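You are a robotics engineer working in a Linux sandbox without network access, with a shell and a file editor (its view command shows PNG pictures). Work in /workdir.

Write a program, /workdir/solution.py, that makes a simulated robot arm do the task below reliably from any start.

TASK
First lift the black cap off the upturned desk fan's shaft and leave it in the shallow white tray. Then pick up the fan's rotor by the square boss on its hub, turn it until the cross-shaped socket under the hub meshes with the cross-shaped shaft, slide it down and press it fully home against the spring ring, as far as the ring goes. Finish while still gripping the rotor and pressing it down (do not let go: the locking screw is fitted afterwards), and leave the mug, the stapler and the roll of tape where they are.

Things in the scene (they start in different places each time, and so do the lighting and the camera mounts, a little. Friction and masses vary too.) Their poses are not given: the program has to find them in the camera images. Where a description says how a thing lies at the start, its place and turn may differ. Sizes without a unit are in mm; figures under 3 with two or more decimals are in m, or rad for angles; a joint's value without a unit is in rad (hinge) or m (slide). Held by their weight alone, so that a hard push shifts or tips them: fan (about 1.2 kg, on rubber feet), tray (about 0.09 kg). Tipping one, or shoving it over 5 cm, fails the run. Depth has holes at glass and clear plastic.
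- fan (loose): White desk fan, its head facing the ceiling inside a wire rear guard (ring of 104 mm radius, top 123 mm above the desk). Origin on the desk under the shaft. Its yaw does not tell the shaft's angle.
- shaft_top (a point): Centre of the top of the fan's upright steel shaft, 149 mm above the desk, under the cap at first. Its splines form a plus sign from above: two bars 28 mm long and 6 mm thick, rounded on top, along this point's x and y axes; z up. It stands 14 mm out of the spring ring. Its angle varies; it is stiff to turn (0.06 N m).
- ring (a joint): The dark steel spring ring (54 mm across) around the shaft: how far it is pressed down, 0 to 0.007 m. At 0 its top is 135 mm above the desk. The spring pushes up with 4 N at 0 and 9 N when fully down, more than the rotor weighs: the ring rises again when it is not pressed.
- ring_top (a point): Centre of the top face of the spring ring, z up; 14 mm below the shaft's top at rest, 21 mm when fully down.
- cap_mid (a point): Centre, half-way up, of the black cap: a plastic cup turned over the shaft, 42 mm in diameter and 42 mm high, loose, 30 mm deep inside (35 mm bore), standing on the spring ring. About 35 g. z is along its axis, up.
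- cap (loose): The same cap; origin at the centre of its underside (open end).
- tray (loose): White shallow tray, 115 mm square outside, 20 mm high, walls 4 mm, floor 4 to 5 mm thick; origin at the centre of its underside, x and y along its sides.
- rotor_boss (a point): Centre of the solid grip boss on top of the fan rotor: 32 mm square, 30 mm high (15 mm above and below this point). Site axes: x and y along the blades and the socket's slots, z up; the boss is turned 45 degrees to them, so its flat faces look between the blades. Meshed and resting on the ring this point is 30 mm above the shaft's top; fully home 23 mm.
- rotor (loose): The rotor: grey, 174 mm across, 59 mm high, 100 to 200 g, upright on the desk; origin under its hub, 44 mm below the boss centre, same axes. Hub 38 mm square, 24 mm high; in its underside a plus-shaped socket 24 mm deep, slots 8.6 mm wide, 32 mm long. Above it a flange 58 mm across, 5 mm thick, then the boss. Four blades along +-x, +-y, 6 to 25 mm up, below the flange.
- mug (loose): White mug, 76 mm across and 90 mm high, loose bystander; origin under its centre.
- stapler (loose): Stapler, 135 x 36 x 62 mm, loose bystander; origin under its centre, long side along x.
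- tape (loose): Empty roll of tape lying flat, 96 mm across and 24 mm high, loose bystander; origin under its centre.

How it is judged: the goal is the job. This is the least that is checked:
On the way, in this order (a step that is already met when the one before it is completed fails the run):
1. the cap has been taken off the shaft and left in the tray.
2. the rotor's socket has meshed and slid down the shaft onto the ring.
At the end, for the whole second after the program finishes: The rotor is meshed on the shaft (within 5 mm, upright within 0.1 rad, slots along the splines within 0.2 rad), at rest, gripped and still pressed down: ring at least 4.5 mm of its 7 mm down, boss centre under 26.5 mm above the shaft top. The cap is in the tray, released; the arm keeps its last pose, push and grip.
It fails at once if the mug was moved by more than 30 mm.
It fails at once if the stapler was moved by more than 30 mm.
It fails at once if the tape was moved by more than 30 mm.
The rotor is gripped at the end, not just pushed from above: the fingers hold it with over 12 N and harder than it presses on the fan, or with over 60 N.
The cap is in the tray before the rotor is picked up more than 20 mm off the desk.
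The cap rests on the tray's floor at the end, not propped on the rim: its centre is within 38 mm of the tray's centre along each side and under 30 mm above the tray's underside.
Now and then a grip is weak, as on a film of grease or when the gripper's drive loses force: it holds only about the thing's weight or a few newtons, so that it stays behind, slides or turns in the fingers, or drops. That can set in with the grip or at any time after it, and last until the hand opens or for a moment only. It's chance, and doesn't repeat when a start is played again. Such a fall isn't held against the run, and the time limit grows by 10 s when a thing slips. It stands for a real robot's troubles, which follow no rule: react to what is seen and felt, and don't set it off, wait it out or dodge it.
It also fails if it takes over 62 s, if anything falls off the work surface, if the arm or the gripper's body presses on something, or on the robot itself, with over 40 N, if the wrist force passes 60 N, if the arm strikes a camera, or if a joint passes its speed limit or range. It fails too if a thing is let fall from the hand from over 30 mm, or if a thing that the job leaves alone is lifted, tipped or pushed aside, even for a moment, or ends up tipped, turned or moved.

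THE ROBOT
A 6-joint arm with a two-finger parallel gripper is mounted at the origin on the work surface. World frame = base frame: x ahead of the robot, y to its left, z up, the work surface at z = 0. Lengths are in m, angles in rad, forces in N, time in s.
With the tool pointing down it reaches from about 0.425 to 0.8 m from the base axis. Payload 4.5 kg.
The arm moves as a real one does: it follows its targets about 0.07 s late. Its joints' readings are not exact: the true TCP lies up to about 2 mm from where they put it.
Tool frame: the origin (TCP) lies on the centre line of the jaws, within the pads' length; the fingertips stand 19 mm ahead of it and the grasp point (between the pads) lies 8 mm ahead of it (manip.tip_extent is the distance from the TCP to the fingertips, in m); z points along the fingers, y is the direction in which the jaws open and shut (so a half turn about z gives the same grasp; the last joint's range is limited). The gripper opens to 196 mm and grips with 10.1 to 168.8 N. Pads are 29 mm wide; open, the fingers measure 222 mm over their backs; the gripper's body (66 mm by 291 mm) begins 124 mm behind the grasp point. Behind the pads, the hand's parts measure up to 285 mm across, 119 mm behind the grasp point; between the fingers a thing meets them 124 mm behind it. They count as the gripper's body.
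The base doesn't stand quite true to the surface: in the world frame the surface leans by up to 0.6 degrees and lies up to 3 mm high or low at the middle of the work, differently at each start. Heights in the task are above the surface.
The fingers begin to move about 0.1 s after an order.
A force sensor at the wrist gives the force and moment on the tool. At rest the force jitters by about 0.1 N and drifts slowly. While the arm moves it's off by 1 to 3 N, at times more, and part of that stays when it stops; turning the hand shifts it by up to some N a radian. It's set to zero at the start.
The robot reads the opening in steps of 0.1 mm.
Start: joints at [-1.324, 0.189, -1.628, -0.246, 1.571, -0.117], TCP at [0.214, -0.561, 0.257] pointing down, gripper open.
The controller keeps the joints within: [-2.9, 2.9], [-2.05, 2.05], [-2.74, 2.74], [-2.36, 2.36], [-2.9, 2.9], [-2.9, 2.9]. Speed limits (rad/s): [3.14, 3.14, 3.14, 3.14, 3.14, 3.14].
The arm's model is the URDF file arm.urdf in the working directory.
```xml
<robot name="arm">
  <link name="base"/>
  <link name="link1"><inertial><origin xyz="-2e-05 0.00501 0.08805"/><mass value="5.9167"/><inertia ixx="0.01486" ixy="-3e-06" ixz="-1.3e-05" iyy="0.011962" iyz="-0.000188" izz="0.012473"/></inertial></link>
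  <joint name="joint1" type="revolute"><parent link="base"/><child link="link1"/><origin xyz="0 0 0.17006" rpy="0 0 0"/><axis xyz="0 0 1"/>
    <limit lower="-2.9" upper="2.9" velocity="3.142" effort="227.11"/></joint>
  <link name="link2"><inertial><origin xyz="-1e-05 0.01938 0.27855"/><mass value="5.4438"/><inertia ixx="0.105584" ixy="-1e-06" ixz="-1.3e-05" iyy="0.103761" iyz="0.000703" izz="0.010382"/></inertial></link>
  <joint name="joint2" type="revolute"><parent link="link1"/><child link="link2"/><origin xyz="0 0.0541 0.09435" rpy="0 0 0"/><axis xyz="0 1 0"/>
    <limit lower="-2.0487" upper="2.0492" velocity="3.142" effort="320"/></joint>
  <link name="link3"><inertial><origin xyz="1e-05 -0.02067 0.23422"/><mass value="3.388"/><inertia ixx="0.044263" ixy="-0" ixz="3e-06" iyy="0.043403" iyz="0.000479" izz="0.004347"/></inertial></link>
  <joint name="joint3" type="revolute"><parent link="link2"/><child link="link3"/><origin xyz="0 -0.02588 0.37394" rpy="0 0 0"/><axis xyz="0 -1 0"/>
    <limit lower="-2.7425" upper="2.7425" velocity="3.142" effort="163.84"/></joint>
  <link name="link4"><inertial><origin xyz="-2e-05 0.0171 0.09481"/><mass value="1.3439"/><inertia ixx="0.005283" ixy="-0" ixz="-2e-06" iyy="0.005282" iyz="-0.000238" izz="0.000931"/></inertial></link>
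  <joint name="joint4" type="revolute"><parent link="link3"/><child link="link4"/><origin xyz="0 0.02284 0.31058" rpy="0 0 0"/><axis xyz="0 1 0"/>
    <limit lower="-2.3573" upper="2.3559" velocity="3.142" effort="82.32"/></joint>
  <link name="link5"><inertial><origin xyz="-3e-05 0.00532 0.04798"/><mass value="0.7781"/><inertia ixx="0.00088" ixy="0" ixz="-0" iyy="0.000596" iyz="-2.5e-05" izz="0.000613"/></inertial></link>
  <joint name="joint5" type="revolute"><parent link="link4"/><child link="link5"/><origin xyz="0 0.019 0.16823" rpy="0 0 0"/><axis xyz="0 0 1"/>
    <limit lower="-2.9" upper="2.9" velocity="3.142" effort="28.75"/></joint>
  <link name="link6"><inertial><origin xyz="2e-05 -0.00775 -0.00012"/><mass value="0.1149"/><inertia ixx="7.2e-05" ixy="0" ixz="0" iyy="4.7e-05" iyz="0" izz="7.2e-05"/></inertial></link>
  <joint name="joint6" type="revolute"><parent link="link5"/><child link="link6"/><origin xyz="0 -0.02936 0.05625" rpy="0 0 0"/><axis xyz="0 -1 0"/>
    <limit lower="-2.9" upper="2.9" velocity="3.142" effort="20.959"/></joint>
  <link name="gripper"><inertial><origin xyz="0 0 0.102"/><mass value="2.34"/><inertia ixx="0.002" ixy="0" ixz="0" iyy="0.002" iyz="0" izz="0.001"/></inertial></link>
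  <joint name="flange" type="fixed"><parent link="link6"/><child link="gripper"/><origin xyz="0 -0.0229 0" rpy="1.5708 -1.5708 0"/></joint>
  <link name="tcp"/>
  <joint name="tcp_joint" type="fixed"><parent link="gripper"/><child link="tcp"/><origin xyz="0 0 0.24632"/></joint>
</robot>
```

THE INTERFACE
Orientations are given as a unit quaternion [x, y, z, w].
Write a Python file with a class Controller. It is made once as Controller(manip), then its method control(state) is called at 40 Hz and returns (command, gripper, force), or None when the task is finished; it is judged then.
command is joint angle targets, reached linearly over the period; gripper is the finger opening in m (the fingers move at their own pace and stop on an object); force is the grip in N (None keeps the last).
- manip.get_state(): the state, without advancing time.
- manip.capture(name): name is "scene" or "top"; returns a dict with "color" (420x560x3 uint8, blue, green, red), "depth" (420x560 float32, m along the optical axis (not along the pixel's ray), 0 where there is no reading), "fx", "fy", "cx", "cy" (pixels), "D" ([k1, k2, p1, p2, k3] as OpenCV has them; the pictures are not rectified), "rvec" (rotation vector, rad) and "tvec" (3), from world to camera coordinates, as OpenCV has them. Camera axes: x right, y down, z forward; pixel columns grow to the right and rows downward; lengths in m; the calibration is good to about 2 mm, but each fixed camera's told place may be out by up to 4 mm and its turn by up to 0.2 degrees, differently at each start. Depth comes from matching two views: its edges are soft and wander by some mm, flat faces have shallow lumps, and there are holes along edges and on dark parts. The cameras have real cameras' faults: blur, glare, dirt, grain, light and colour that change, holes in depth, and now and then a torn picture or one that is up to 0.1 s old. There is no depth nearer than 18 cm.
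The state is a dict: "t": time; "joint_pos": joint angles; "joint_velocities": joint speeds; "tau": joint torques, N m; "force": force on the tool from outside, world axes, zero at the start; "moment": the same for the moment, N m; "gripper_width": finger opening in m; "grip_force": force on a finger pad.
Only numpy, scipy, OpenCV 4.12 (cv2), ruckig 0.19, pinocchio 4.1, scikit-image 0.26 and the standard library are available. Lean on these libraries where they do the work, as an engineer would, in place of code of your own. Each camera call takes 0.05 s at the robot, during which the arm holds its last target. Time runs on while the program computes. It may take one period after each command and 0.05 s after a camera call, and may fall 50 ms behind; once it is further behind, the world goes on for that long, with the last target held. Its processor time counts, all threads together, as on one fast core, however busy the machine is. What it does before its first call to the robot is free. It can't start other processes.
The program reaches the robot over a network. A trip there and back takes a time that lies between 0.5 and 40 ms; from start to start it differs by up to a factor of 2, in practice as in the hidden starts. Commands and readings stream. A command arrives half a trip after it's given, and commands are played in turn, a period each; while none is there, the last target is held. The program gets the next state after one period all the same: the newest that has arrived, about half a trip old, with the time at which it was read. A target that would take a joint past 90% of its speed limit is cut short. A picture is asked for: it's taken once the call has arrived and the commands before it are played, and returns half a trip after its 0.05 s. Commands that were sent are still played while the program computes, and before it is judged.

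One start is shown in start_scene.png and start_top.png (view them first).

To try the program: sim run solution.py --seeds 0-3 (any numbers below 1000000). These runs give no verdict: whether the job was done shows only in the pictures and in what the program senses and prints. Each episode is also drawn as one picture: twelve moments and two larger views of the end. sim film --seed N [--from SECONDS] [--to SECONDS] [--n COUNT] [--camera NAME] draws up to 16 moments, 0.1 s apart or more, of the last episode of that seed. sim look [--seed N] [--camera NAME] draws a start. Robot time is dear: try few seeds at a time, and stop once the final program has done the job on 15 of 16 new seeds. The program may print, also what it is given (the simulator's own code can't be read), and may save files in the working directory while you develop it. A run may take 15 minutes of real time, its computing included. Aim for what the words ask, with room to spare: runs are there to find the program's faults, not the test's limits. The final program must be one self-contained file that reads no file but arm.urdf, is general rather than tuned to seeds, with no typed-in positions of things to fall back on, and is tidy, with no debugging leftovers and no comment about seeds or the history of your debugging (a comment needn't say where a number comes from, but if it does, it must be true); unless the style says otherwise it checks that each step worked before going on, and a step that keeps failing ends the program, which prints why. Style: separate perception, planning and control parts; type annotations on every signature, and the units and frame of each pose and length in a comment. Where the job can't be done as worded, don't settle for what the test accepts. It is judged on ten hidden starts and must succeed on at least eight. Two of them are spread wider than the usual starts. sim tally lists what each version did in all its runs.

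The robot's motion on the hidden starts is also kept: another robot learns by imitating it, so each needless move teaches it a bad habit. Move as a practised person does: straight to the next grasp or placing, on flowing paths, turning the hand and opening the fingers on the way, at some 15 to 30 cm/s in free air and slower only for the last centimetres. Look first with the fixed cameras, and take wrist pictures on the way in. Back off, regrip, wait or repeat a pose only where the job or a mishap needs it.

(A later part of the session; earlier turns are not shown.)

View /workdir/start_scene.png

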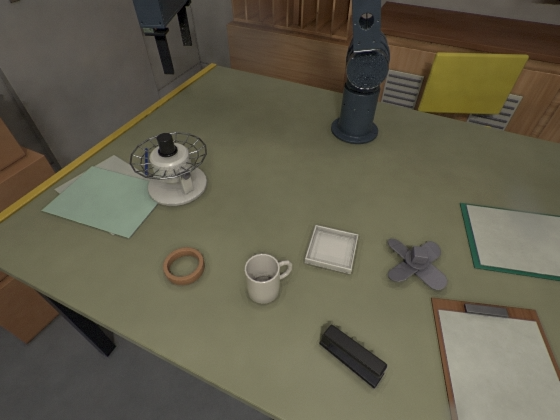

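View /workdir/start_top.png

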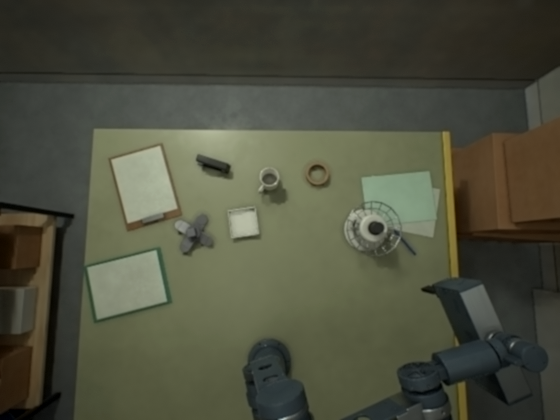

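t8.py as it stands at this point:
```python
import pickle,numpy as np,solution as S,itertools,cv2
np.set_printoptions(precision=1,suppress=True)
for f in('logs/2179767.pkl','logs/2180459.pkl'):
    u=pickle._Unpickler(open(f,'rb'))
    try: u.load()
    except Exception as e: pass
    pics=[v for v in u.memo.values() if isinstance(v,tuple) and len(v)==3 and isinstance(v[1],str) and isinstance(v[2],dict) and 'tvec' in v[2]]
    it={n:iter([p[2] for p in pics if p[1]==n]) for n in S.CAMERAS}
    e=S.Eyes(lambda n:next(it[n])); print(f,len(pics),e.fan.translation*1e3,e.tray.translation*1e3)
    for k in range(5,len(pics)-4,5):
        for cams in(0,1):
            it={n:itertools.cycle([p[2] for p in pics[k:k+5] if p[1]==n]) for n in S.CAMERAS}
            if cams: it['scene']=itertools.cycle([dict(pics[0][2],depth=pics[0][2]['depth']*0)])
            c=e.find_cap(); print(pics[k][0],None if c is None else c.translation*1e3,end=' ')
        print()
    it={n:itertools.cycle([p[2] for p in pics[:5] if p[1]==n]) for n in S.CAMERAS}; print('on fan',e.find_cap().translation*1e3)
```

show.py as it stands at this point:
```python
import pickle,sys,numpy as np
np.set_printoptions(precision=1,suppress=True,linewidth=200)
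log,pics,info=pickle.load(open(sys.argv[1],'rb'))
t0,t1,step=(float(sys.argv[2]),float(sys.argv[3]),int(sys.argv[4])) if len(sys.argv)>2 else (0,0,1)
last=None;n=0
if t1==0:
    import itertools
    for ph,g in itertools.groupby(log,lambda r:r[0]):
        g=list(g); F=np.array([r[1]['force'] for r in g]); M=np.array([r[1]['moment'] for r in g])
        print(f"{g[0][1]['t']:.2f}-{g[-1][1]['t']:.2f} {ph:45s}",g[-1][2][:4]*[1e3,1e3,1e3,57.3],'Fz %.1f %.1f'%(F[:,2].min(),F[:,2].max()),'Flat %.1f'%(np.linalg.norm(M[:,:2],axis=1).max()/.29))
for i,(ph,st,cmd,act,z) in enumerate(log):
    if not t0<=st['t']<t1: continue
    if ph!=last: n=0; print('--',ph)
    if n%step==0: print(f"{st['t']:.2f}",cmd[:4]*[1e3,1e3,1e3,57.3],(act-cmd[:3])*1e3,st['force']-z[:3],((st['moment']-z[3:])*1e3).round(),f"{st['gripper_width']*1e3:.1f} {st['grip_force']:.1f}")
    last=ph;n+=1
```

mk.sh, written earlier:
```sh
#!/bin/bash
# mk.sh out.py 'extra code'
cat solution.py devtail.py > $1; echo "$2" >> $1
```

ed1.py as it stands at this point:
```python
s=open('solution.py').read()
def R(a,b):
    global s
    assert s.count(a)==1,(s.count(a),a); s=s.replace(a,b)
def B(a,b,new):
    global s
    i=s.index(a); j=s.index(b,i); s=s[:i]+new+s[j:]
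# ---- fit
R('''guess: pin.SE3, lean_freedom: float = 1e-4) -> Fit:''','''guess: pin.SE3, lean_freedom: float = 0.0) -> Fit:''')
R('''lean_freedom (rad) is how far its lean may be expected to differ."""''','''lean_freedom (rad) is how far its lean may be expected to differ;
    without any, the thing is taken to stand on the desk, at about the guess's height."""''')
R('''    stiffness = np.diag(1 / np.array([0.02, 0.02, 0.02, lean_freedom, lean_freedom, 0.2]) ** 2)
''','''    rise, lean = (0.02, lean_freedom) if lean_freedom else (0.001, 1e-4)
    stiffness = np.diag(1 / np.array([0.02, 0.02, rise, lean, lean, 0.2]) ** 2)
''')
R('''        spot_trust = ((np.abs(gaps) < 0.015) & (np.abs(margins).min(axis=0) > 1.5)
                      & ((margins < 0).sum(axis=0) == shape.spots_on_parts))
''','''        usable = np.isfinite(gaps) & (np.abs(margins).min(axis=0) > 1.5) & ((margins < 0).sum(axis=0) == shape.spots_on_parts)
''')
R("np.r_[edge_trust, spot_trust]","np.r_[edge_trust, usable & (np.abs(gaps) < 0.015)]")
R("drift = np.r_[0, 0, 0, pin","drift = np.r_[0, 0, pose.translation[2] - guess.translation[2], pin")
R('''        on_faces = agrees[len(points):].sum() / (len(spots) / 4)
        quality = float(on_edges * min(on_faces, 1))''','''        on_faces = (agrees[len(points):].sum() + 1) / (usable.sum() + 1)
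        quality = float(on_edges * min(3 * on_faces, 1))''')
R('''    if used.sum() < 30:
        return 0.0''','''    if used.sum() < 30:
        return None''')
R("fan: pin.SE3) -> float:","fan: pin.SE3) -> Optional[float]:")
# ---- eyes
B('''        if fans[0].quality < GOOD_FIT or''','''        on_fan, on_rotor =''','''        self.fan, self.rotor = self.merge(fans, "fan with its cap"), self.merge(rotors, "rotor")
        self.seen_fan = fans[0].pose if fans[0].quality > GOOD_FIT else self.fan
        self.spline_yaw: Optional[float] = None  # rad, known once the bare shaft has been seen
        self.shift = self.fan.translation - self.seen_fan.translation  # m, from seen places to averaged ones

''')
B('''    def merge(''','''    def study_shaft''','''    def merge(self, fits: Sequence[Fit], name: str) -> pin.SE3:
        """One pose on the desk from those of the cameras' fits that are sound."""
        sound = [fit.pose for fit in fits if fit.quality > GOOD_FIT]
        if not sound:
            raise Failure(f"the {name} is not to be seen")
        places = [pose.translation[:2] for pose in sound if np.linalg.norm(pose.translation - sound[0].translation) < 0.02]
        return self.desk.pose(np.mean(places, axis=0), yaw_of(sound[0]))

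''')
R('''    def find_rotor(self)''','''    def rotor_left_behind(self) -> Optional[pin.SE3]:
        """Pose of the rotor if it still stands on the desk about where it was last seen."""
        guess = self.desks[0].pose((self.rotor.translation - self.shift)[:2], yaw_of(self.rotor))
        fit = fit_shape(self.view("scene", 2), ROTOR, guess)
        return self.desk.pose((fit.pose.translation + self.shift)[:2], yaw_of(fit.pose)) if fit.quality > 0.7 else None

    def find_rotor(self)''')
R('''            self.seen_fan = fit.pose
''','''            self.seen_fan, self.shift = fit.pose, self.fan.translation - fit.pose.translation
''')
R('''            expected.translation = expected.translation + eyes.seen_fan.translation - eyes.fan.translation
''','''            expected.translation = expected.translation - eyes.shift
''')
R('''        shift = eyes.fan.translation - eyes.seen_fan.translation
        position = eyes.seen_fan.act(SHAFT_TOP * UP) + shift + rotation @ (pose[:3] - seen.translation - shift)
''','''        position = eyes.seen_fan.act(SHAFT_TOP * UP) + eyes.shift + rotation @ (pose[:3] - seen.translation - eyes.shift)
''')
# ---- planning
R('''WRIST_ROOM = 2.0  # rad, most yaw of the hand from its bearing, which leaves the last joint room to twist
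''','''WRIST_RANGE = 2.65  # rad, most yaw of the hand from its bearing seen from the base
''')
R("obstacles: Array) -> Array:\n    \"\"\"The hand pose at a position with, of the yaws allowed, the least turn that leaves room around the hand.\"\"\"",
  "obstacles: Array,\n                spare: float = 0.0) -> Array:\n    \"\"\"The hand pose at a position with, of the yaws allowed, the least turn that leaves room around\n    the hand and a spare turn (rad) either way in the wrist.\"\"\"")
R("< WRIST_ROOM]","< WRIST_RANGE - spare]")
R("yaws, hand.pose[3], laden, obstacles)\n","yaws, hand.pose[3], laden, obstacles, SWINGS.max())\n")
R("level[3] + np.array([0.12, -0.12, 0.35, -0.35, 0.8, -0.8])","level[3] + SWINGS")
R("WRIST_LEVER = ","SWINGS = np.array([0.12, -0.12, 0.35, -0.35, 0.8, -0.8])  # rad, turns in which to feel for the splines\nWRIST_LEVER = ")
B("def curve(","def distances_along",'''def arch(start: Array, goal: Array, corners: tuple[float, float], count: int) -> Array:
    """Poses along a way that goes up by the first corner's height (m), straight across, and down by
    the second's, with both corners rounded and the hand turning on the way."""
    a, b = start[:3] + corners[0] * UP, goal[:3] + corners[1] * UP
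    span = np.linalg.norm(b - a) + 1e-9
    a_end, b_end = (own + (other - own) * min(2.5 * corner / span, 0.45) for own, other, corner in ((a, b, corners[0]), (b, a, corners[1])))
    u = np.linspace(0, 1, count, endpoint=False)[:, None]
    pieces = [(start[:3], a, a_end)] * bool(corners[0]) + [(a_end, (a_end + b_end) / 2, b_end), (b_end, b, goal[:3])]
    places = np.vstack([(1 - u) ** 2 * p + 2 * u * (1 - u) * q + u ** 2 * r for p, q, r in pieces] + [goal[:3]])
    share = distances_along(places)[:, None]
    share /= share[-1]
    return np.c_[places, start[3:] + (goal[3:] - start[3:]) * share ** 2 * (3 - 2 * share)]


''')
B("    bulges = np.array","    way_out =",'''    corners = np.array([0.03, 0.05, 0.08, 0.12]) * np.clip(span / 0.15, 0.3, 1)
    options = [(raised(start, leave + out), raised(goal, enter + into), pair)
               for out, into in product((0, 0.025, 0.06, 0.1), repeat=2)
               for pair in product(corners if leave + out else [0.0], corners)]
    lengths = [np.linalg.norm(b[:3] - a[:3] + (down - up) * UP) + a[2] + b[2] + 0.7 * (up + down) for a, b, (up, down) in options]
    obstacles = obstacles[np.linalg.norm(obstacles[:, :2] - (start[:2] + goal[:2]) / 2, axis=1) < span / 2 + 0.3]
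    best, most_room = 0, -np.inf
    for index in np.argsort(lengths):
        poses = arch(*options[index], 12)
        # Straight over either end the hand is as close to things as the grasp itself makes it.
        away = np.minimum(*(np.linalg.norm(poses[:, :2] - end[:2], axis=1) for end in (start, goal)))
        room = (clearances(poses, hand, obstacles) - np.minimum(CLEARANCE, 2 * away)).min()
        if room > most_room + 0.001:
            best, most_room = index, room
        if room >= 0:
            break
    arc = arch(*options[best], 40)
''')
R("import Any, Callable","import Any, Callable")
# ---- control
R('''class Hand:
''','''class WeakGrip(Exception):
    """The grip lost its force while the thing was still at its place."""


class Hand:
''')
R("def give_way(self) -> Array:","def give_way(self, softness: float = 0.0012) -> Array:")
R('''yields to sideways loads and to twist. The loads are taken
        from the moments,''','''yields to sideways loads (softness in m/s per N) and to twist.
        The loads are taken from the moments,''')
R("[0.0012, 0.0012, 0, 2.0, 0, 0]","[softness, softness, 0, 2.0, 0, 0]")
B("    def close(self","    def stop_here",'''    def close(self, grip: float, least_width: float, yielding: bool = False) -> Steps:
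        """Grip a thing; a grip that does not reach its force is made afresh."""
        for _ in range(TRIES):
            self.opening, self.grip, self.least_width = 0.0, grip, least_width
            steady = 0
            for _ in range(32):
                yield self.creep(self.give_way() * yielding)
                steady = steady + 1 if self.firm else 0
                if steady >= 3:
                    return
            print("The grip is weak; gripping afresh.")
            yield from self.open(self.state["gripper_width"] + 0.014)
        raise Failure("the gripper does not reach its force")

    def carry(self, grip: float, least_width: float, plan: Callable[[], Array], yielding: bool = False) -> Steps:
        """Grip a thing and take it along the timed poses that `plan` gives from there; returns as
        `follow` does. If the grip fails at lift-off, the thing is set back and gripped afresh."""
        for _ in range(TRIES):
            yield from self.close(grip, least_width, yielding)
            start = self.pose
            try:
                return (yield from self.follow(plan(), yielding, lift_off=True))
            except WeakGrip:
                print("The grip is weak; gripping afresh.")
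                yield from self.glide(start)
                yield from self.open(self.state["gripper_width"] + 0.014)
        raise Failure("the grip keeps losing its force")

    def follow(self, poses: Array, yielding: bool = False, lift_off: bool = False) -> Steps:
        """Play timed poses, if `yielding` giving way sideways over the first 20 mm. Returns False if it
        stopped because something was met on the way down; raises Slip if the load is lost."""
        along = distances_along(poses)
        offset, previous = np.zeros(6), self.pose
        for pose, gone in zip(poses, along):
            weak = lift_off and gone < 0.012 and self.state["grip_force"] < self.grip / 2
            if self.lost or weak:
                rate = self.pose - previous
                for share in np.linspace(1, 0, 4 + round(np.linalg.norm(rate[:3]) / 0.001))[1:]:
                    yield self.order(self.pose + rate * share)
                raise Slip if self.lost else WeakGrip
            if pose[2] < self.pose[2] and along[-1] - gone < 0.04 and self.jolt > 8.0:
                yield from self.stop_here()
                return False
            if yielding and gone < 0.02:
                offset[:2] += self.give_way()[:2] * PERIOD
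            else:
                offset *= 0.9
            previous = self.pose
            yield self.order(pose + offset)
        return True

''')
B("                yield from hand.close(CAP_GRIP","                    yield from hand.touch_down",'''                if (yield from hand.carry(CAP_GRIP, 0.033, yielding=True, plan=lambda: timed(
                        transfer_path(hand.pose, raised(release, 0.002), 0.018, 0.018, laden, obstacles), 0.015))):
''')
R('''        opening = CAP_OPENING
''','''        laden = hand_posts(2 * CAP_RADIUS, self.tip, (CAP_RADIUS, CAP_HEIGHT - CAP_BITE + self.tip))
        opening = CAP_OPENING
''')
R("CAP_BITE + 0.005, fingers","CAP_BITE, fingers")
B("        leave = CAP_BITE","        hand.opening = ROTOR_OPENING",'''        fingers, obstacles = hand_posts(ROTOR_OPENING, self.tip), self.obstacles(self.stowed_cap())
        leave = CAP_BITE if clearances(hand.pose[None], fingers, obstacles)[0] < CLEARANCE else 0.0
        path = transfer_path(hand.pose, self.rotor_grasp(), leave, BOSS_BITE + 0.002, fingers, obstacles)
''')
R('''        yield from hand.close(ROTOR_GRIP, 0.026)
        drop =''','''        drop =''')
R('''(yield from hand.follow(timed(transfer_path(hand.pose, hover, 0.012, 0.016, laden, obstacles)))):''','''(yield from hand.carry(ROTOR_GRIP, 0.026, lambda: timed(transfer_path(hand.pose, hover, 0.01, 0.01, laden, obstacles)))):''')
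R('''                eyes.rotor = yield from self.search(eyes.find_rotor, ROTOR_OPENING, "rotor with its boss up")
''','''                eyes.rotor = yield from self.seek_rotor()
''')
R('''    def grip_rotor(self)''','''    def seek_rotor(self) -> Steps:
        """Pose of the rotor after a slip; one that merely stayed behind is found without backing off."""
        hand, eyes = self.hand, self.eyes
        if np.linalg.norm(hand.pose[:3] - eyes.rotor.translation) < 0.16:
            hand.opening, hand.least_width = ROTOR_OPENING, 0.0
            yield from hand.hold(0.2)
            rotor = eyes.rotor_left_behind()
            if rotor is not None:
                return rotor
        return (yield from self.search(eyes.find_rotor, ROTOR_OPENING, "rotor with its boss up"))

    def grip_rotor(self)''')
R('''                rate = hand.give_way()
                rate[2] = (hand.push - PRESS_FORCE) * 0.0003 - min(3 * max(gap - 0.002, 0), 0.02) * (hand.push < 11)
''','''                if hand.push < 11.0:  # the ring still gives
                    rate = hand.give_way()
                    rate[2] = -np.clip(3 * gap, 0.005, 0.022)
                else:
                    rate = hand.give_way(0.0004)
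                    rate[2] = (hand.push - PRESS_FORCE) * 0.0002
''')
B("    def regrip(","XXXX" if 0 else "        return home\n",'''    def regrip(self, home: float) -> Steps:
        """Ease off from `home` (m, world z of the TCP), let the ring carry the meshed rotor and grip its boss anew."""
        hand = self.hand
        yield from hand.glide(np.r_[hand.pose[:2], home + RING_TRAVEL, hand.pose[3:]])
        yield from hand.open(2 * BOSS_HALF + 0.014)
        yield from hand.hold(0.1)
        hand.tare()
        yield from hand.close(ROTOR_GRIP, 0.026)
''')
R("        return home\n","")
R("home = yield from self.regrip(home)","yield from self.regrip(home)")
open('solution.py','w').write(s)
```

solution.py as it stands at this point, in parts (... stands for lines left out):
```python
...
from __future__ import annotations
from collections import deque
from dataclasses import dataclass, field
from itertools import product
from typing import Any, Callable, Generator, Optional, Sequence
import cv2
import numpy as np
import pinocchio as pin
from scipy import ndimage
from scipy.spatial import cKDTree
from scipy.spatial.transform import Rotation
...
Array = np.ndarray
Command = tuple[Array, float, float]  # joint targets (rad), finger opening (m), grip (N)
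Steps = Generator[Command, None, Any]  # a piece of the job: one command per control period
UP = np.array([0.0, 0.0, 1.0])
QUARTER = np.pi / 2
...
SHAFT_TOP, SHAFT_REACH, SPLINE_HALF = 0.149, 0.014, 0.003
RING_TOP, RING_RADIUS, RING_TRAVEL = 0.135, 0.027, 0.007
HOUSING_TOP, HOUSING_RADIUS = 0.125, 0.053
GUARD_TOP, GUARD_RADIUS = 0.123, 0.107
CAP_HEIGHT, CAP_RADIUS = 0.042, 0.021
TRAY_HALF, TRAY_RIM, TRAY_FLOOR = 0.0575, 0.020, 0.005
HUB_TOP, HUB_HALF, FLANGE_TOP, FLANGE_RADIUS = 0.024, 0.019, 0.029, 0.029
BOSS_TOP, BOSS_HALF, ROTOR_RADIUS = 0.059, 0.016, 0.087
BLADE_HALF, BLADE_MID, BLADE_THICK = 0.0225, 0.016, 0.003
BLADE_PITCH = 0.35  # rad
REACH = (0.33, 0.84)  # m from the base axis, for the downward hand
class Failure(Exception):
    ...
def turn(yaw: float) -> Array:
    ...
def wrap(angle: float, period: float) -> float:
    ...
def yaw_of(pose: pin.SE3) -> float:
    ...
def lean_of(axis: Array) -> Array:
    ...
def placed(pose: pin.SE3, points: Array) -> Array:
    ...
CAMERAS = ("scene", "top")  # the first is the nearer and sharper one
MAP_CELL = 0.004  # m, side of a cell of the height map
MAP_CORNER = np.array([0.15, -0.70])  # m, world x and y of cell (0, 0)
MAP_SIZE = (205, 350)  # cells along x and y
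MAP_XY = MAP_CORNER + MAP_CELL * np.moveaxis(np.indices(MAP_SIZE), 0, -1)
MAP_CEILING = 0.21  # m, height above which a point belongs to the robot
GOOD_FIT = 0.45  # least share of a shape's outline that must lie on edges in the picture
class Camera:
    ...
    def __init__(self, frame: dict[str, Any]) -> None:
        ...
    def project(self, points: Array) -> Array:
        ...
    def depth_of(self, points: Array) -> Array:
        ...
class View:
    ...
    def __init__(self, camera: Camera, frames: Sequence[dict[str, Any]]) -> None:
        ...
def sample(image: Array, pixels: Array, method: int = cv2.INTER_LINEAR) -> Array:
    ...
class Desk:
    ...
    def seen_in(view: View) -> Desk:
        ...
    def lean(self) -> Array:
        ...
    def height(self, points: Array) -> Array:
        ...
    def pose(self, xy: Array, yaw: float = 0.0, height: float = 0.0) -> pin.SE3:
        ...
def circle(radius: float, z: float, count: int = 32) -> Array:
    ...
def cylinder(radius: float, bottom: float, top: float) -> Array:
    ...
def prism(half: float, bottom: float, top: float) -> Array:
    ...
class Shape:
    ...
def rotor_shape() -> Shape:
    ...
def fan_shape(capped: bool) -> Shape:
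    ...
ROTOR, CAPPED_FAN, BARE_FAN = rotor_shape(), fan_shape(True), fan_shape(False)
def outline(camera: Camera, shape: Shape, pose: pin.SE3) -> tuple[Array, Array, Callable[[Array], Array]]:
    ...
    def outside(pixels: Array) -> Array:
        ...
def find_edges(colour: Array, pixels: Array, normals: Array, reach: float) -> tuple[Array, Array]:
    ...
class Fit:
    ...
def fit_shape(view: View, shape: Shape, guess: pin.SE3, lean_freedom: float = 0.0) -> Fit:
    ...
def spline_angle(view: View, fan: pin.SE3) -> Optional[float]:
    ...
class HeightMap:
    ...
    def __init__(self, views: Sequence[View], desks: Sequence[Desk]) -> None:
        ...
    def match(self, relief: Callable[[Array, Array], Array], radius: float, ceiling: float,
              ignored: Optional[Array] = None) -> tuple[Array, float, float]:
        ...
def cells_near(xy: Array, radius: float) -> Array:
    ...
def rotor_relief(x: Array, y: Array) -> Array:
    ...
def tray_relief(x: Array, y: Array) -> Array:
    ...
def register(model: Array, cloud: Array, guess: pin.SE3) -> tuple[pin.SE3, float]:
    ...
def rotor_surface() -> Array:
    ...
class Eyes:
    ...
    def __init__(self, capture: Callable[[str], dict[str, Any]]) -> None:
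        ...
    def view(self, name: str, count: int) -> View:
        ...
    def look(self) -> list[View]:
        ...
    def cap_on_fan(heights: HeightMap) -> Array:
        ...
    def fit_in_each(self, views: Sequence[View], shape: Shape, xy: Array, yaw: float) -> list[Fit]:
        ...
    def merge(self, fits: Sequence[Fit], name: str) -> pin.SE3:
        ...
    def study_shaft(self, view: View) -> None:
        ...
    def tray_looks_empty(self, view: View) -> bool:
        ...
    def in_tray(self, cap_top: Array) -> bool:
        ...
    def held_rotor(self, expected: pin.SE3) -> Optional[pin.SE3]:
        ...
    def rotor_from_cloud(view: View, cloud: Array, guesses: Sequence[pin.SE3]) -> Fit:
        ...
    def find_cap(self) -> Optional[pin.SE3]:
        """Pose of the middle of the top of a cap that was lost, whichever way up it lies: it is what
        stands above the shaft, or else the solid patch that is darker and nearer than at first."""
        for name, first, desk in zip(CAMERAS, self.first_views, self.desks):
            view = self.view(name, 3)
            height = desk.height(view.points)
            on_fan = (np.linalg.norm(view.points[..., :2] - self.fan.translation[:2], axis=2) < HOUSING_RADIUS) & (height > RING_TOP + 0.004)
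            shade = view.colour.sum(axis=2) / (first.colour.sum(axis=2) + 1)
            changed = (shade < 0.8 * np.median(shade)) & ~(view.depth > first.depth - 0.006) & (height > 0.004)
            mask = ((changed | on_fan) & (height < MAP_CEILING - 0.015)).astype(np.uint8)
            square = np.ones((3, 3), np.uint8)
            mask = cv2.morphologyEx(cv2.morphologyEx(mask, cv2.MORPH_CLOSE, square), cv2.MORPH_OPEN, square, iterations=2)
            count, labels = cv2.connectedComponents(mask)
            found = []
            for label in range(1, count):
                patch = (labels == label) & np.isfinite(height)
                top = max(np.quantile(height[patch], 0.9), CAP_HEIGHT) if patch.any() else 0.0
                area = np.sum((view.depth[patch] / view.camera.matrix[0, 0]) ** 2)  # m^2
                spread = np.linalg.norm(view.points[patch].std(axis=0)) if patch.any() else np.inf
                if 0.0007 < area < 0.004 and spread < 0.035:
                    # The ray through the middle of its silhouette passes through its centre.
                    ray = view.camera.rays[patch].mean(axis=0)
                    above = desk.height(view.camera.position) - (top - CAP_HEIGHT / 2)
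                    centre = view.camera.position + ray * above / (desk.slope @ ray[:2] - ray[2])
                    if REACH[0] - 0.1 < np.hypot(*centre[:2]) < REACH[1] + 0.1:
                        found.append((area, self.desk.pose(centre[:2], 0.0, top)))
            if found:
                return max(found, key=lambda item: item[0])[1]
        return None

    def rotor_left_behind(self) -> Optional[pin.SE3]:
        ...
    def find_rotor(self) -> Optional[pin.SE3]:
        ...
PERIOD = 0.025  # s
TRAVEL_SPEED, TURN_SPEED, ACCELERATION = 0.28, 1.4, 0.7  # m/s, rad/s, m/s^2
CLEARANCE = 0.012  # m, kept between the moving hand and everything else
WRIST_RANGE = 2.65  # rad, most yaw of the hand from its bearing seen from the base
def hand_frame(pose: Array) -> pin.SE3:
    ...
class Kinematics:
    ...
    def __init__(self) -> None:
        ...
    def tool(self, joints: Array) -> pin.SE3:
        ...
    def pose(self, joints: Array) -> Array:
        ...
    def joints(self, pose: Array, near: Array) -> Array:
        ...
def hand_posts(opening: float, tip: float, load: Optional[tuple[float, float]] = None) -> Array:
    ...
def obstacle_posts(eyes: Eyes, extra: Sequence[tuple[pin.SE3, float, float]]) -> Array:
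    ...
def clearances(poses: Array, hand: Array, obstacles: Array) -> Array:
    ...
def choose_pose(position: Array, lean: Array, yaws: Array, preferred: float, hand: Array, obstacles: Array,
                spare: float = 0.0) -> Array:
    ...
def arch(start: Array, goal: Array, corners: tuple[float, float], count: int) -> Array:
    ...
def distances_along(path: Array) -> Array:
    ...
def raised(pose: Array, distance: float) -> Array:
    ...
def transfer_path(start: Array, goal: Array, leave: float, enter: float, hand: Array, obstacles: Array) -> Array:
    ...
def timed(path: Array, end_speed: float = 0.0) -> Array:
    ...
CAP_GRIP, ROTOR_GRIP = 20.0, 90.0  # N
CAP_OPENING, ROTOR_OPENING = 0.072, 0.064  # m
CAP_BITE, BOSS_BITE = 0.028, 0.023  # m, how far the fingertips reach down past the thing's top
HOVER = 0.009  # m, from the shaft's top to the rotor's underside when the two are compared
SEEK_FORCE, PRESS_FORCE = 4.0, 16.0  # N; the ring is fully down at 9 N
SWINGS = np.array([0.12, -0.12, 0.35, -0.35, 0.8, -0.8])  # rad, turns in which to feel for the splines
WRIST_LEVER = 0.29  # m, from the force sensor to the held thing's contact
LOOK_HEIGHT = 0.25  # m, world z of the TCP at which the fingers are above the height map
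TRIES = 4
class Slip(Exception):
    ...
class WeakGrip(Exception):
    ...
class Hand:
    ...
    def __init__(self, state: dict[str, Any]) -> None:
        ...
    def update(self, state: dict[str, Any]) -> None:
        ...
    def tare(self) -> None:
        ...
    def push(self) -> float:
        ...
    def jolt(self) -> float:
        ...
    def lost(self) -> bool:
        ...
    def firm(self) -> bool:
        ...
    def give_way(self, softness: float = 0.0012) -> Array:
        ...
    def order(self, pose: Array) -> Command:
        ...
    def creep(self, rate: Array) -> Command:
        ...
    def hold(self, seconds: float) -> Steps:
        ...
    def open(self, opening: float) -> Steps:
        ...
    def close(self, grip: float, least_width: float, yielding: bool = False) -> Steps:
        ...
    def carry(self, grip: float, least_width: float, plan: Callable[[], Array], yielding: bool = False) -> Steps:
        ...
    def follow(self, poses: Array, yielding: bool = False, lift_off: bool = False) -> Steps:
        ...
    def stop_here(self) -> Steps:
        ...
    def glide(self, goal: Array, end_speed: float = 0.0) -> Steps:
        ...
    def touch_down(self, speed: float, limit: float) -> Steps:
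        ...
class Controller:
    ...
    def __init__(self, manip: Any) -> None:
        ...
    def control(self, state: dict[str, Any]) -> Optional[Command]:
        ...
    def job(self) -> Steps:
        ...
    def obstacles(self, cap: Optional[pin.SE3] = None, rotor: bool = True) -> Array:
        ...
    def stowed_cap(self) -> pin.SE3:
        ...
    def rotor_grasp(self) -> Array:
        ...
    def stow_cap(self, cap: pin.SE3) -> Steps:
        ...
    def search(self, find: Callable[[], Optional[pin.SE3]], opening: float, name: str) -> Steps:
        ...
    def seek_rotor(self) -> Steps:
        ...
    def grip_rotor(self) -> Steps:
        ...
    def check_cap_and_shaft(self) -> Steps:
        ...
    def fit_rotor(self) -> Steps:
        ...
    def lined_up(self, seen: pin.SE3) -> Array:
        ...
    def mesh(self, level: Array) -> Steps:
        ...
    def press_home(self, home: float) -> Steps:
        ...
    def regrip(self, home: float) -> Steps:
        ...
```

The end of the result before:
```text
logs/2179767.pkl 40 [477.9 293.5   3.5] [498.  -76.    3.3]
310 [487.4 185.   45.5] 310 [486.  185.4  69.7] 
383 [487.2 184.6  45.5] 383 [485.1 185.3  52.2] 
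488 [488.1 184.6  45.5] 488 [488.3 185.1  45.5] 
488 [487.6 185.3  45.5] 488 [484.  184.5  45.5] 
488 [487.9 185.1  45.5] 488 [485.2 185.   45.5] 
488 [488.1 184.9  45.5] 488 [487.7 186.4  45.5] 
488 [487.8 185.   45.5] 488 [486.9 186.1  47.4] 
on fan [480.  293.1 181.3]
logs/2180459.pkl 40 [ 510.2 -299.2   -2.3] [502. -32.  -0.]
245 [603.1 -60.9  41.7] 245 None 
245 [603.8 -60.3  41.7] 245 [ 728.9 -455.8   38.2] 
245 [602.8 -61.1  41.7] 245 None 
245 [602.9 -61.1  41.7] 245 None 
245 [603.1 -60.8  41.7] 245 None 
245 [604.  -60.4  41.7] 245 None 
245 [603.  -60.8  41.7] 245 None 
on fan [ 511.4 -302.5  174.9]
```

```bash
cd /workdir; cat > ed3.py <<'E'
exec(open('ed1.py').read().split('# ---- fit')[0])
B("                top = max(np.quantile(height[patch]","            if found:",'''                area = np.sum((view.depth[patch] / view.camera.matrix[0, 0]) ** 2)  # m^2
                if not 0.0007 < area < 0.004 or np.linalg.norm(view.points[patch].std(axis=0)) > 0.035:
                    continue
                top = np.quantile(height[patch], 0.9)
                if top < (SHAFT_TOP + 0.008 if on_fan[patch].any() else 0.025):
                    continue
                # The ray through the middle of its silhouette passes through its centre.
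                top, ray = max(top, CAP_HEIGHT), view.camera.rays[patch].mean(axis=0)
                above = desk.height(view.camera.position) - (top - CAP_HEIGHT / 2)
                centre = view.camera.position + ray * above / (desk.slope @ ray[:2] - ray[2])
                if REACH[0] - 0.1 < np.hypot(*centre[:2]) < REACH[1] + 0.1:
                    found.append((area, self.desk.pose(centre[:2], 0.0, top)))
''')
open('solution.py','w').write(s)
E
python ed3.py; python t8.py | cut -c1-80; rm logs/2179767.pkl logs/2180459.pkl
./mk.sh devA.py "FAULT=both(drop('stow_cap/carry/follow',0.85),drop('fit_rotor/carry/follow',1.2))"; sim run devA.py --seeds 5-6
```

```text
logs/2179767.pkl 40 [477.9 293.5   3.5] [498.  -76.    3.3]
310 [487.4 185.   45.5] 310 [486.  185.4  69.7] 
383 [487.2 184.6  45.5] 383 [485.1 185.3  52.2] 
488 [488.1 184.6  45.5] 488 [488.3 185.1  45.5] 
488 [487.6 185.3  45.5] 488 [484.  184.5  45.5] 
488 [487.9 185.1  45.5] 488 [485.2 185.   45.5] 
488 [488.1 184.9  45.5] 488 [487.7 186.4  45.5] 
488 [487.8 185.   45.5] 488 [486.9 186.1  47.4] 
on fan [480.  293.1 181.3]
logs/2180459.pkl 40 [ 510.2 -299.2   -2.3] [502. -32.  -0.]
245 [603.1 -60.9  41.7] 245 None 
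245 [603.8 -60.3  41.7] 245 None 
245 [602.8 -61.1  41.7] 245 None 
245 [602.9 -61.1  41.7] 245 None 
245 [603.1 -60.8  41.7] 245 None 
245 [604.  -60.4  41.7] 245 None 
245 [603.  -60.8  41.7] 245 None 
on fan [ 511.4 -302.5  174.9]
seed 5: ran (24.61 s, 1.57 s of it while the program computed)
  peaks (forces smoothed over 0.04 s; joint_speed as a share of its limit): {'wrist_N': 18.1, 'joint_speed': 0.36}
  printed:
    The grip is weak; gripping afresh.
    The rotor slipped; looking for it.
    corr [  0.2   0.2  -9.5 -18.6   0.   -0.2] lean [0.01  0.004]
    Done: the cap is in the tray and the rotor is held fully home.
    t_done 23.18 final-level [  0.7  -0.5 -21.4   0.3] push 18.1 grip 90.0
    logs/2183227.pkl 28
seed 6: ran (32.56 s, 1.45 s of it while the program computed)
  peaks (forces smoothed over 0.04 s; joint_speed as a share of its limit): {'wrist_N': 17.09, 'joint_speed': 0.49}
  printed:
    The cap slipped; looking for it.
    The rotor slipped; looking for it.
    corr [-1.3  0.2 -8.4 -8.5  0.1 -0. ] lean [-0.012 -0.018]
    Done: the cap is in the tray and the rotor is held fully home.
    t_done 31.16 final-level [  4.4   1.  -20.9  49.2] push 17.6 grip 90.0
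    logs/2183315.pkl 34
seed 5 drawn, picture: /workdir/pics/film_24_5.png
seed 6 drawn, picture: /workdir/pics/film_24_6.png
2 run
```

View /workdir/pics/film_24_6.png

```bash
cd /workdir; python show.py logs/2183315.pkl; python show.py logs/2183315.pkl 27 31.2 4; python show.py logs/2183227.pkl
```

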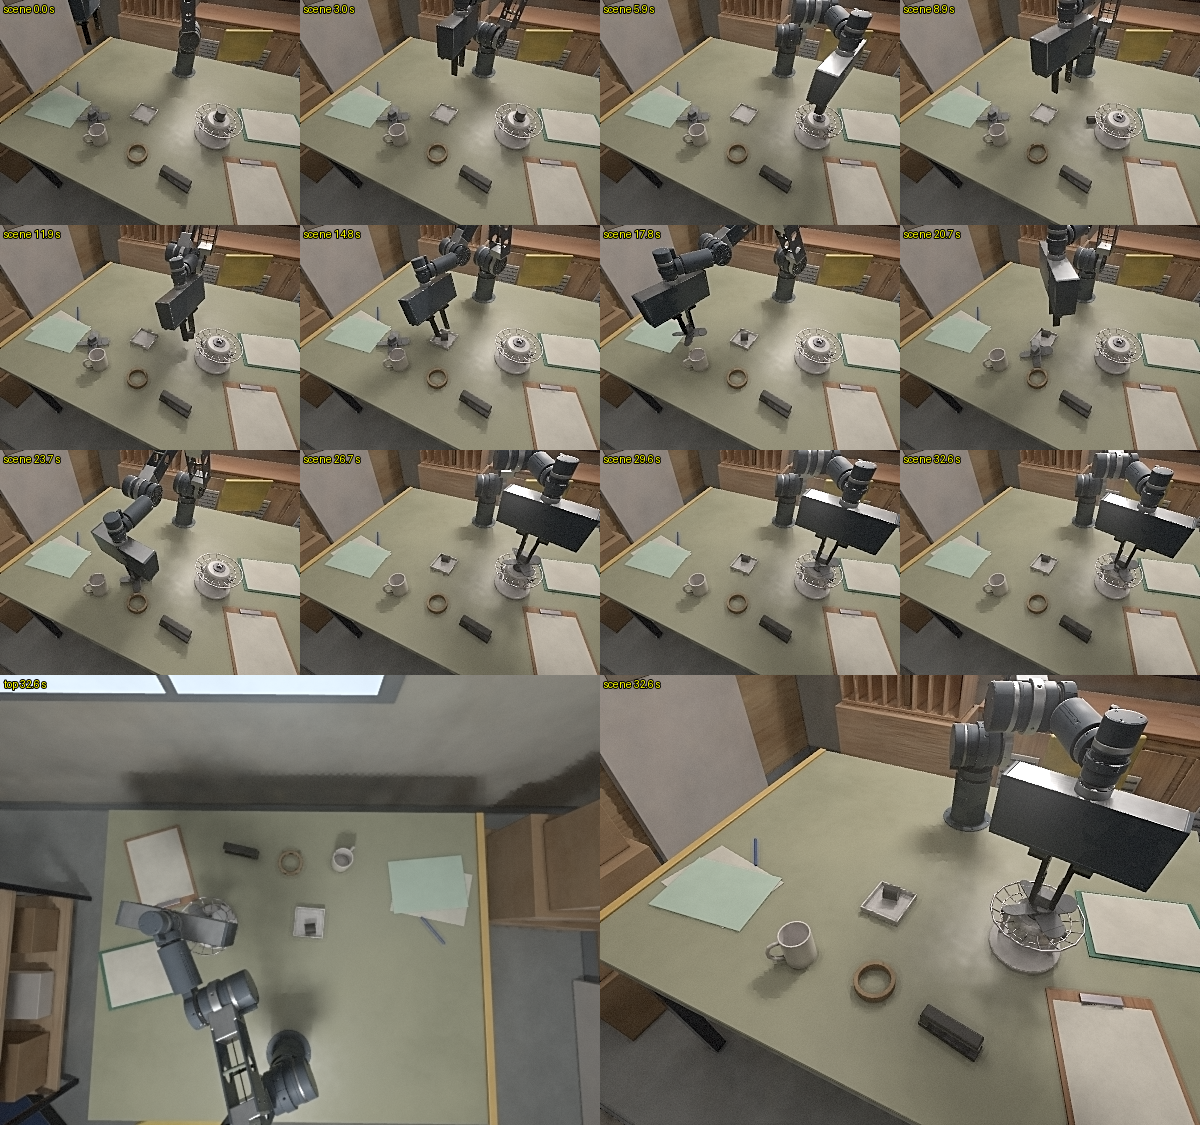

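```text
0.00-4.92 stow_cap/follow                               [ 479.   293.3  171.6 -104.5] Fz -3.3 2.7 Flat 1.0
4.94-4.97 stow_cap/hold                                 [ 479.   293.3  171.6 -104.5] Fz -0.2 -0.2 Flat 0.0
4.99-5.34 stow_cap/carry/close                          [ 479.   293.3  171.6 -104.5] Fz -0.4 0.2 Flat 0.2
5.37-6.99 stow_cap/carry/follow                         [ 493.7   13.   122.2 -104.5] Fz -2.2 3.5 Flat 1.0
7.02-8.24 stow_cap/search/glide/follow                  [ 493.7   13.   250.  -104.5] Fz -3.3 3.1 Flat 1.0
8.27-8.39 stow_cap/search/hold                          [ 493.7   13.   250.  -104.5] Fz -0.3 0.3 Flat 0.1
8.42-10.88 stow_cap/follow                               [ 448.5  171.    36.8 -103.5] Fz -2.3 4.9 Flat 3.4
10.91-10.93 stow_cap/hold                                 [ 448.5  171.    36.8 -103.5] Fz 0.3 0.6 Flat 3.2
10.96-11.28 stow_cap/carry/close                          [ 448.5  171.    36.8 -103.5] Fz 0.3 1.0 Flat 3.1
11.31-13.61 stow_cap/carry/follow                         [ 498.   -77.    44.1 -103.5] Fz -2.3 3.2 Flat 4.0
13.63-13.98 stow_cap/touch_down                           [ 498.   -77.    38.5 -103.5] Fz -0.7 0.8 Flat 3.3
14.01-14.06 stow_cap/touch_down/stop_here                 [ 498.   -77.    40.1 -103.5] Fz 8.2 11.8 Flat 2.8
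14.08-14.28 stow_cap/open                                 [ 498.   -77.    40.1 -103.5] Fz 0.2 10.3 Flat 3.3
14.31-16.58 grip_rotor/follow                             [ 640.4 -312.9   57.2 -104.5] Fz -1.8 2.7 Flat 3.2
16.61-16.61 grip_rotor                                    [ 640.4 -312.9   57.2 -104.5] Fz -0.9 -0.9 Flat 0.1
16.63-17.15 fit_rotor/carry/close                         [ 640.4 -312.9   57.2 -104.5] Fz -0.5 1.8 Flat 0.6
17.18-19.15 fit_rotor/carry/follow                        [556.3   4.5 233.1 -54.5] Fz -6.0 2.9 Flat 1.5
19.18-19.70 seek_rotor/search/glide/follow                [556.3   4.5 250.  -54.5] Fz -1.5 2.1 Flat 1.1
19.73-19.85 seek_rotor/search/hold                        [556.3   4.5 250.  -54.5] Fz 0.1 1.0 Flat 0.1
19.88-23.27 grip_rotor/follow                             [618.2 -71.5  60.3 -15.3] Fz -3.7 4.0 Flat 2.6
23.29-23.29 grip_rotor                                    [618.2 -71.5  60.3 -15.3] Fz -0.0 -0.0 Flat 1.6
23.32-23.87 fit_rotor/carry/close                         [618.2 -71.5  60.3 -15.3] Fz 0.2 1.1 Flat 1.8
23.89-26.47 fit_rotor/carry/follow                        [479.3 293.3 216.6 -13.7] Fz -3.5 1.6 Flat 3.0
26.49-26.62 fit_rotor/hold                                [479.3 293.3 216.6 -13.7] Fz -1.9 -1.4 Flat 0.2
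26.64-27.08 fit_rotor/glide/follow                        [478.2 293.4 211.4 -14.1] Fz -1.4 -0.2 Flat 0.2
27.11-29.76 fit_rotor/mesh                                [481.9 294.1 201.6 -11.5] Fz -2.2 5.4 Flat 3.3
29.78-31.13 fit_rotor/press_home                          [480.7 294.  185.8 -11.3] Fz -2.4 15.4 Flat 4.2
31.16-31.16 all                                           [480.7 294.  185.8 -11.3] Fz 16.1 16.1 Flat 4.3
-- fit_rotor/glide/follow
27.01 [478.7 293.4 213.8 -13.9] [ 0.6 -0.1  2.8] [0.2 0.2 0.6] [ -5. -15.  -1.] 31.6 90.0
-- fit_rotor/mesh
27.11 [478.2 293.4 211.  -14.1] [ 0.8 -0.   3.8] [0.1 0.6 0.6] [ -5. -24.   7.] 31.6 90.0
27.21 [478.2 293.4 209.6 -14.1] [-0.  -0.1  1.8] [-0.9 -1.  -0.7] [-11.  36.   7.] 31.6 90.0
27.31 [478.2 293.4 208.2 -14.1] [-0.1 -0.1  1.5] [ 0.1 -0.1  0.8] [-10.  -0.   5.] 31.6 90.0
27.41 [478.2 293.4 206.8 -14.1] [ 0.  -0.   1.7] [-0.1  0.1  0.3] [-6. -2. 17.] 31.6 90.0
27.51 [478.3 293.4 206.4 -14.1] [0.4 0.2 1.3] [0.5 0.7 3.9] [ 132. -192.    9.] 31.6 90.0
27.61 [478.4 293.5 206.6 -14.1] [0.6 0.3 0.9] [1.6 1.1 5.4] [ 208. -416.    9.] 31.6 90.0
27.71 [478.6 293.6 206.9 -14. ] [0.4 0.2 0.5] [1.7 1.1 6.4] [ 285. -552.   16.] 31.6 90.0
27.81 [478.8 293.7 207.3 -14. ] [0.2 0.1 0. ] [2.1 1.2 6.4] [ 354. -713.   12.] 31.6 90.0
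27.91 [479.2 293.9 207.6 -13.9] [-0.1 -0.1 -0.1] [2.6 1.4 5.3] [ 432. -857.   35.] 31.6 90.0
28.01 [479.4 294.  207.7 -11.1] [-0.3 -0.2 -0.3] [2.3 0.9 5.2] [ 276. -601.  -11.] 31.6 90.0
28.11 [479.7 294.1 207.7  -8.2] [-0.5 -0.2 -0.4] [2.  2.2 3.2] [ 372. -773.  -10.] 31.6 90.0
28.21 [480.  294.2 207.6 -11.1] [-0.6 -0.3 -0.4] [3.3 1.  3.3] [ 382. -829.   26.] 31.6 90.0
28.31 [480.2 294.3 207.5 -13.9] [-0.6 -0.3 -0.4] [2.6 0.7 3.5] [ 292. -453.    3.] 31.6 90.0
28.41 [480.5 294.4 207.4 -16.8] [-0.7 -0.3 -0.5] [2.8 0.4 3.5] [ 158. -797.   46.] 31.6 90.0
28.51 [480.8 294.4 207.4 -19.7] [-0.8 -0.4 -0.5] [2.9 0.3 4.6] [  -8. -912.   66.] 31.6 90.0
28.61 [481.2 294.4 207.4 -18.2] [-0.7 -0.3 -0.5] [ 3.  -1.4  3.9] [-352. -892.   77.] 31.6 90.0
28.71 [481.4 294.2 207.3 -15.4] [-0.6 -0.1 -0.4] [ 0.9 -0.6  2.2] [-350. -409.   27.] 31.6 90.0
28.81 [481.5 294.1 207.  -13.2] [-0.8 -0.  -0.3] [ 1.5 -0.6  2.8] [-199. -411.   56.] 31.6 90.0
28.91 [481.7 294.1 206.7 -11.7] [-0.9 -0.1 -0.3] [1.1 0.7 0.8] [  44. -458.    6.] 31.6 90.0
29.01 [481.9 294.1 206.1 -11.5] [-1.  -0.  -0.1] [ 0.3 -0.   0.6] [  46. -274.   32.] 31.6 90.0
29.11 [481.9 294.1 205.5 -11.5] [-0.7  0.   0.1] [ 0.1 -0.2 -0.2] [-46. -29.  20.] 31.6 90.0
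29.21 [481.9 294.1 204.9 -11.5] [-0.5  0.1  0.3] [-0.  -0.5 -0.2] [-9. -5. 23.] 31.6 90.0
29.31 [481.9 294.1 204.3 -11.5] [-0.3  0.   0.5] [-0.4 -0.3  0. ] [0. 3. 6.] 31.6 90.0
29.41 [481.9 294.1 203.7 -11.5] [-0.2 -0.   0.6] [-0.3 -0.1  0.2] [-11.   5.  -4.] 31.6 90.0
29.51 [481.9 294.1 203.1 -11.5] [-0.1 -0.   0.6] [-0.4 -0.1  0.5] [-10.  -8.  -3.] 31.6 90.0
29.61 [481.9 294.1 202.5 -11.5] [-0.1 -0.   0.6] [ 0.5 -0.1 -0.2] [  6. -16.   6.] 31.6 90.0
29.71 [481.9 294.1 201.9 -11.5] [-0.  -0.   0.7] [ 0.1 -0.4 -0.1] [ -6. -15.  19.] 31.6 90.0
-- fit_rotor/press_home
29.78 [481.9 294.1 201.  -11.5] [-0.  -0.   1.1] [ 0.3 -0.5  0. ] [-5.  1.  2.] 31.6 90.0
29.88 [481.9 294.1 198.8 -11.5] [0.  0.  2.6] [-0.2  0.4  0.6] [-10.   6.  -3.] 31.6 90.0
29.98 [481.9 294.1 196.6 -11.5] [0.  0.  2.7] [0.2 0.1 0.7] [  3.  33. -15.] 31.6 90.0
30.08 [481.9 294.1 194.4 -11.5] [-0.  -0.   2.6] [-0.   0.2 -0.9] [ 0.  5. -3.] 31.6 90.0
30.18 [481.9 294.1 192.2 -11.5] [-0.  -0.   2.6] [-0.5  0.3 -0.6] [ 3. -9.  1.] 31.6 90.0
30.28 [481.8 294.1 190.2 -11.4] [0.5 0.3 3.1] [-0.4 -0.5  5.7] [-98. 388.  25.] 31.6 90.0
30.38 [481.6 294.1 188.8 -11.3] [0.6 0.3 2.6] [-1.  -0.9  6.1] [  8. 276.  21.] 31.6 90.0
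30.48 [481.6 294.1 187.8 -11.3] [0.6 0.3 2.1] [0.  0.2 7.2] [141.  88. -18.] 31.6 90.0
30.58 [481.5 294.1 187.2 -11.4] [0.7 0.2 1.7] [-0.6  0.   8.2] [ 87. 223. -25.] 31.6 90.0
30.68 [481.5 294.1 186.7 -11.4] [0.8 0.2 1.5] [-0.7  0.4  8.2] [ 48. 281.  -5.] 31.6 90.0
30.78 [481.3 294.1 186.2 -11.4] [0.9 0.2 1.6] [-0.2 -0.1  8.5] [ 37. 297.  -8.] 31.6 90.0
30.88 [481.2 294.1 185.8 -11.4] [1.  0.2 1.7] [-0.9 -1.1 11.3] [-173.  574.    6.] 31.6 90.0
30.98 [481.  294.1 185.8 -11.4] [1.4 0.3 1.7] [-2.  -0.8 13.6] [-220.  936.   23.] 31.6 90.0
31.08 [480.8 294.  185.8 -11.4] [1.6 0.4 1.7] [-2.4 -1.  15.9] [-279. 1054.   11.] 31.6 90.0
-- all
31.16 [480.7 294.  185.8 -11.3] [1.8 0.4 1.6] [-2.6 -1.5 17.6] [-385. 1146.   15.] 31.6 90.0
0.00-3.33 stow_cap/follow                               [ 510.3 -300.8  165.7 -104.1] Fz -1.8 2.6 Flat 1.1
3.36-3.38 stow_cap/hold                                 [ 510.3 -300.8  165.7 -104.1] Fz -0.1 -0.1 Flat 0.2
3.41-3.76 stow_cap/carry/close                          [ 510.3 -300.8  165.7 -104.1] Fz -0.6 0.2 Flat 0.9
3.78-3.98 stow_cap/carry/follow                         [ 510.3 -300.8  169.9 -104.1] Fz -1.4 0.2 Flat 0.3
4.01-4.31 stow_cap/carry/glide/follow                   [ 510.3 -300.8  165.7 -104.1] Fz -1.4 1.1 Flat 0.3
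4.33-4.51 stow_cap/carry/open                           [ 510.3 -300.8  165.7 -104.1] Fz -0.2 0.5 Flat 0.3
4.53-5.16 stow_cap/carry/close                          [ 510.3 -300.8  165.7 -104.1] Fz 0.2 0.6 Flat 0.4
5.18-7.21 stow_cap/carry/follow                         [ 502.   -32.4   41.2 -104.1] Fz -3.9 4.1 Flat 1.0
7.23-7.76 stow_cap/touch_down                           [ 502.   -32.4   32.9 -104.1] Fz -1.1 1.8 Flat 0.5
7.78-7.83 stow_cap/touch_down/stop_here                 [ 502.   -32.4   34.7 -104.1] Fz 1.4 2.0 Flat 0.2
7.86-8.03 stow_cap/open                                 [ 502.   -32.4   34.7 -104.1] Fz -0.6 0.2 Flat 0.7
8.06-10.28 grip_rotor/follow                             [ 574.4  257.    57.5 -104.1] Fz -3.5 3.5 Flat 1.0
10.31-10.31 grip_rotor                                    [ 574.4  257.    57.5 -104.1] Fz -0.3 -0.3 Flat 0.2
10.33-10.80 fit_rotor/carry/close                         [ 574.4  257.    57.5 -104.1] Fz -0.1 0.8 Flat 0.2
10.82-12.78 fit_rotor/carry/follow                        [ 529.2 -137.2  205.7 -110.4] Fz -4.5 2.2 Flat 1.3
12.80-13.60 seek_rotor/search/glide/follow                [ 529.2 -137.2  250.  -110.4] Fz -2.5 1.2 Flat 1.1
13.62-13.75 seek_rotor/search/hold                        [ 529.2 -137.2  250.  -110.4] Fz -0.3 0.2 Flat 0.2
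13.78-17.19 grip_rotor/follow                             [ 556.4  -14.    71.7 -126.5] Fz -2.6 2.1 Flat 4.9
17.22-17.22 grip_rotor                                    [ 556.4  -14.    71.7 -126.5] Fz -0.8 -0.8 Flat 3.9
17.24-17.78 fit_rotor/carry/close                         [ 556.4  -14.    71.7 -126.5] Fz -0.8 1.3 Flat 3.9
17.81-20.23 fit_rotor/carry/follow                        [ 510.3 -301.2  210.7 -105.4] Fz -4.4 1.5 Flat 5.1
20.26-20.38 fit_rotor/hold                                [ 510.3 -301.2  210.7 -105.4] Fz -2.0 -1.4 Flat 0.2
20.41-20.88 fit_rotor/glide/follow                        [ 510.5 -301.   204.3 -106.3] Fz -1.7 -0.0 Flat 0.3
20.91-21.63 fit_rotor/mesh                                [ 510.5 -301.   193.8 -106.4] Fz -1.9 -0.4 Flat 0.4
21.66-23.16 fit_rotor/press_home                          [ 509.7 -300.6  178.2 -106.4] Fz -1.8 15.8 Flat 3.6
23.18-23.18 all                                           [ 509.7 -300.6  178.2 -106.4] Fz 16.6 16.6 Flat 3.8
```

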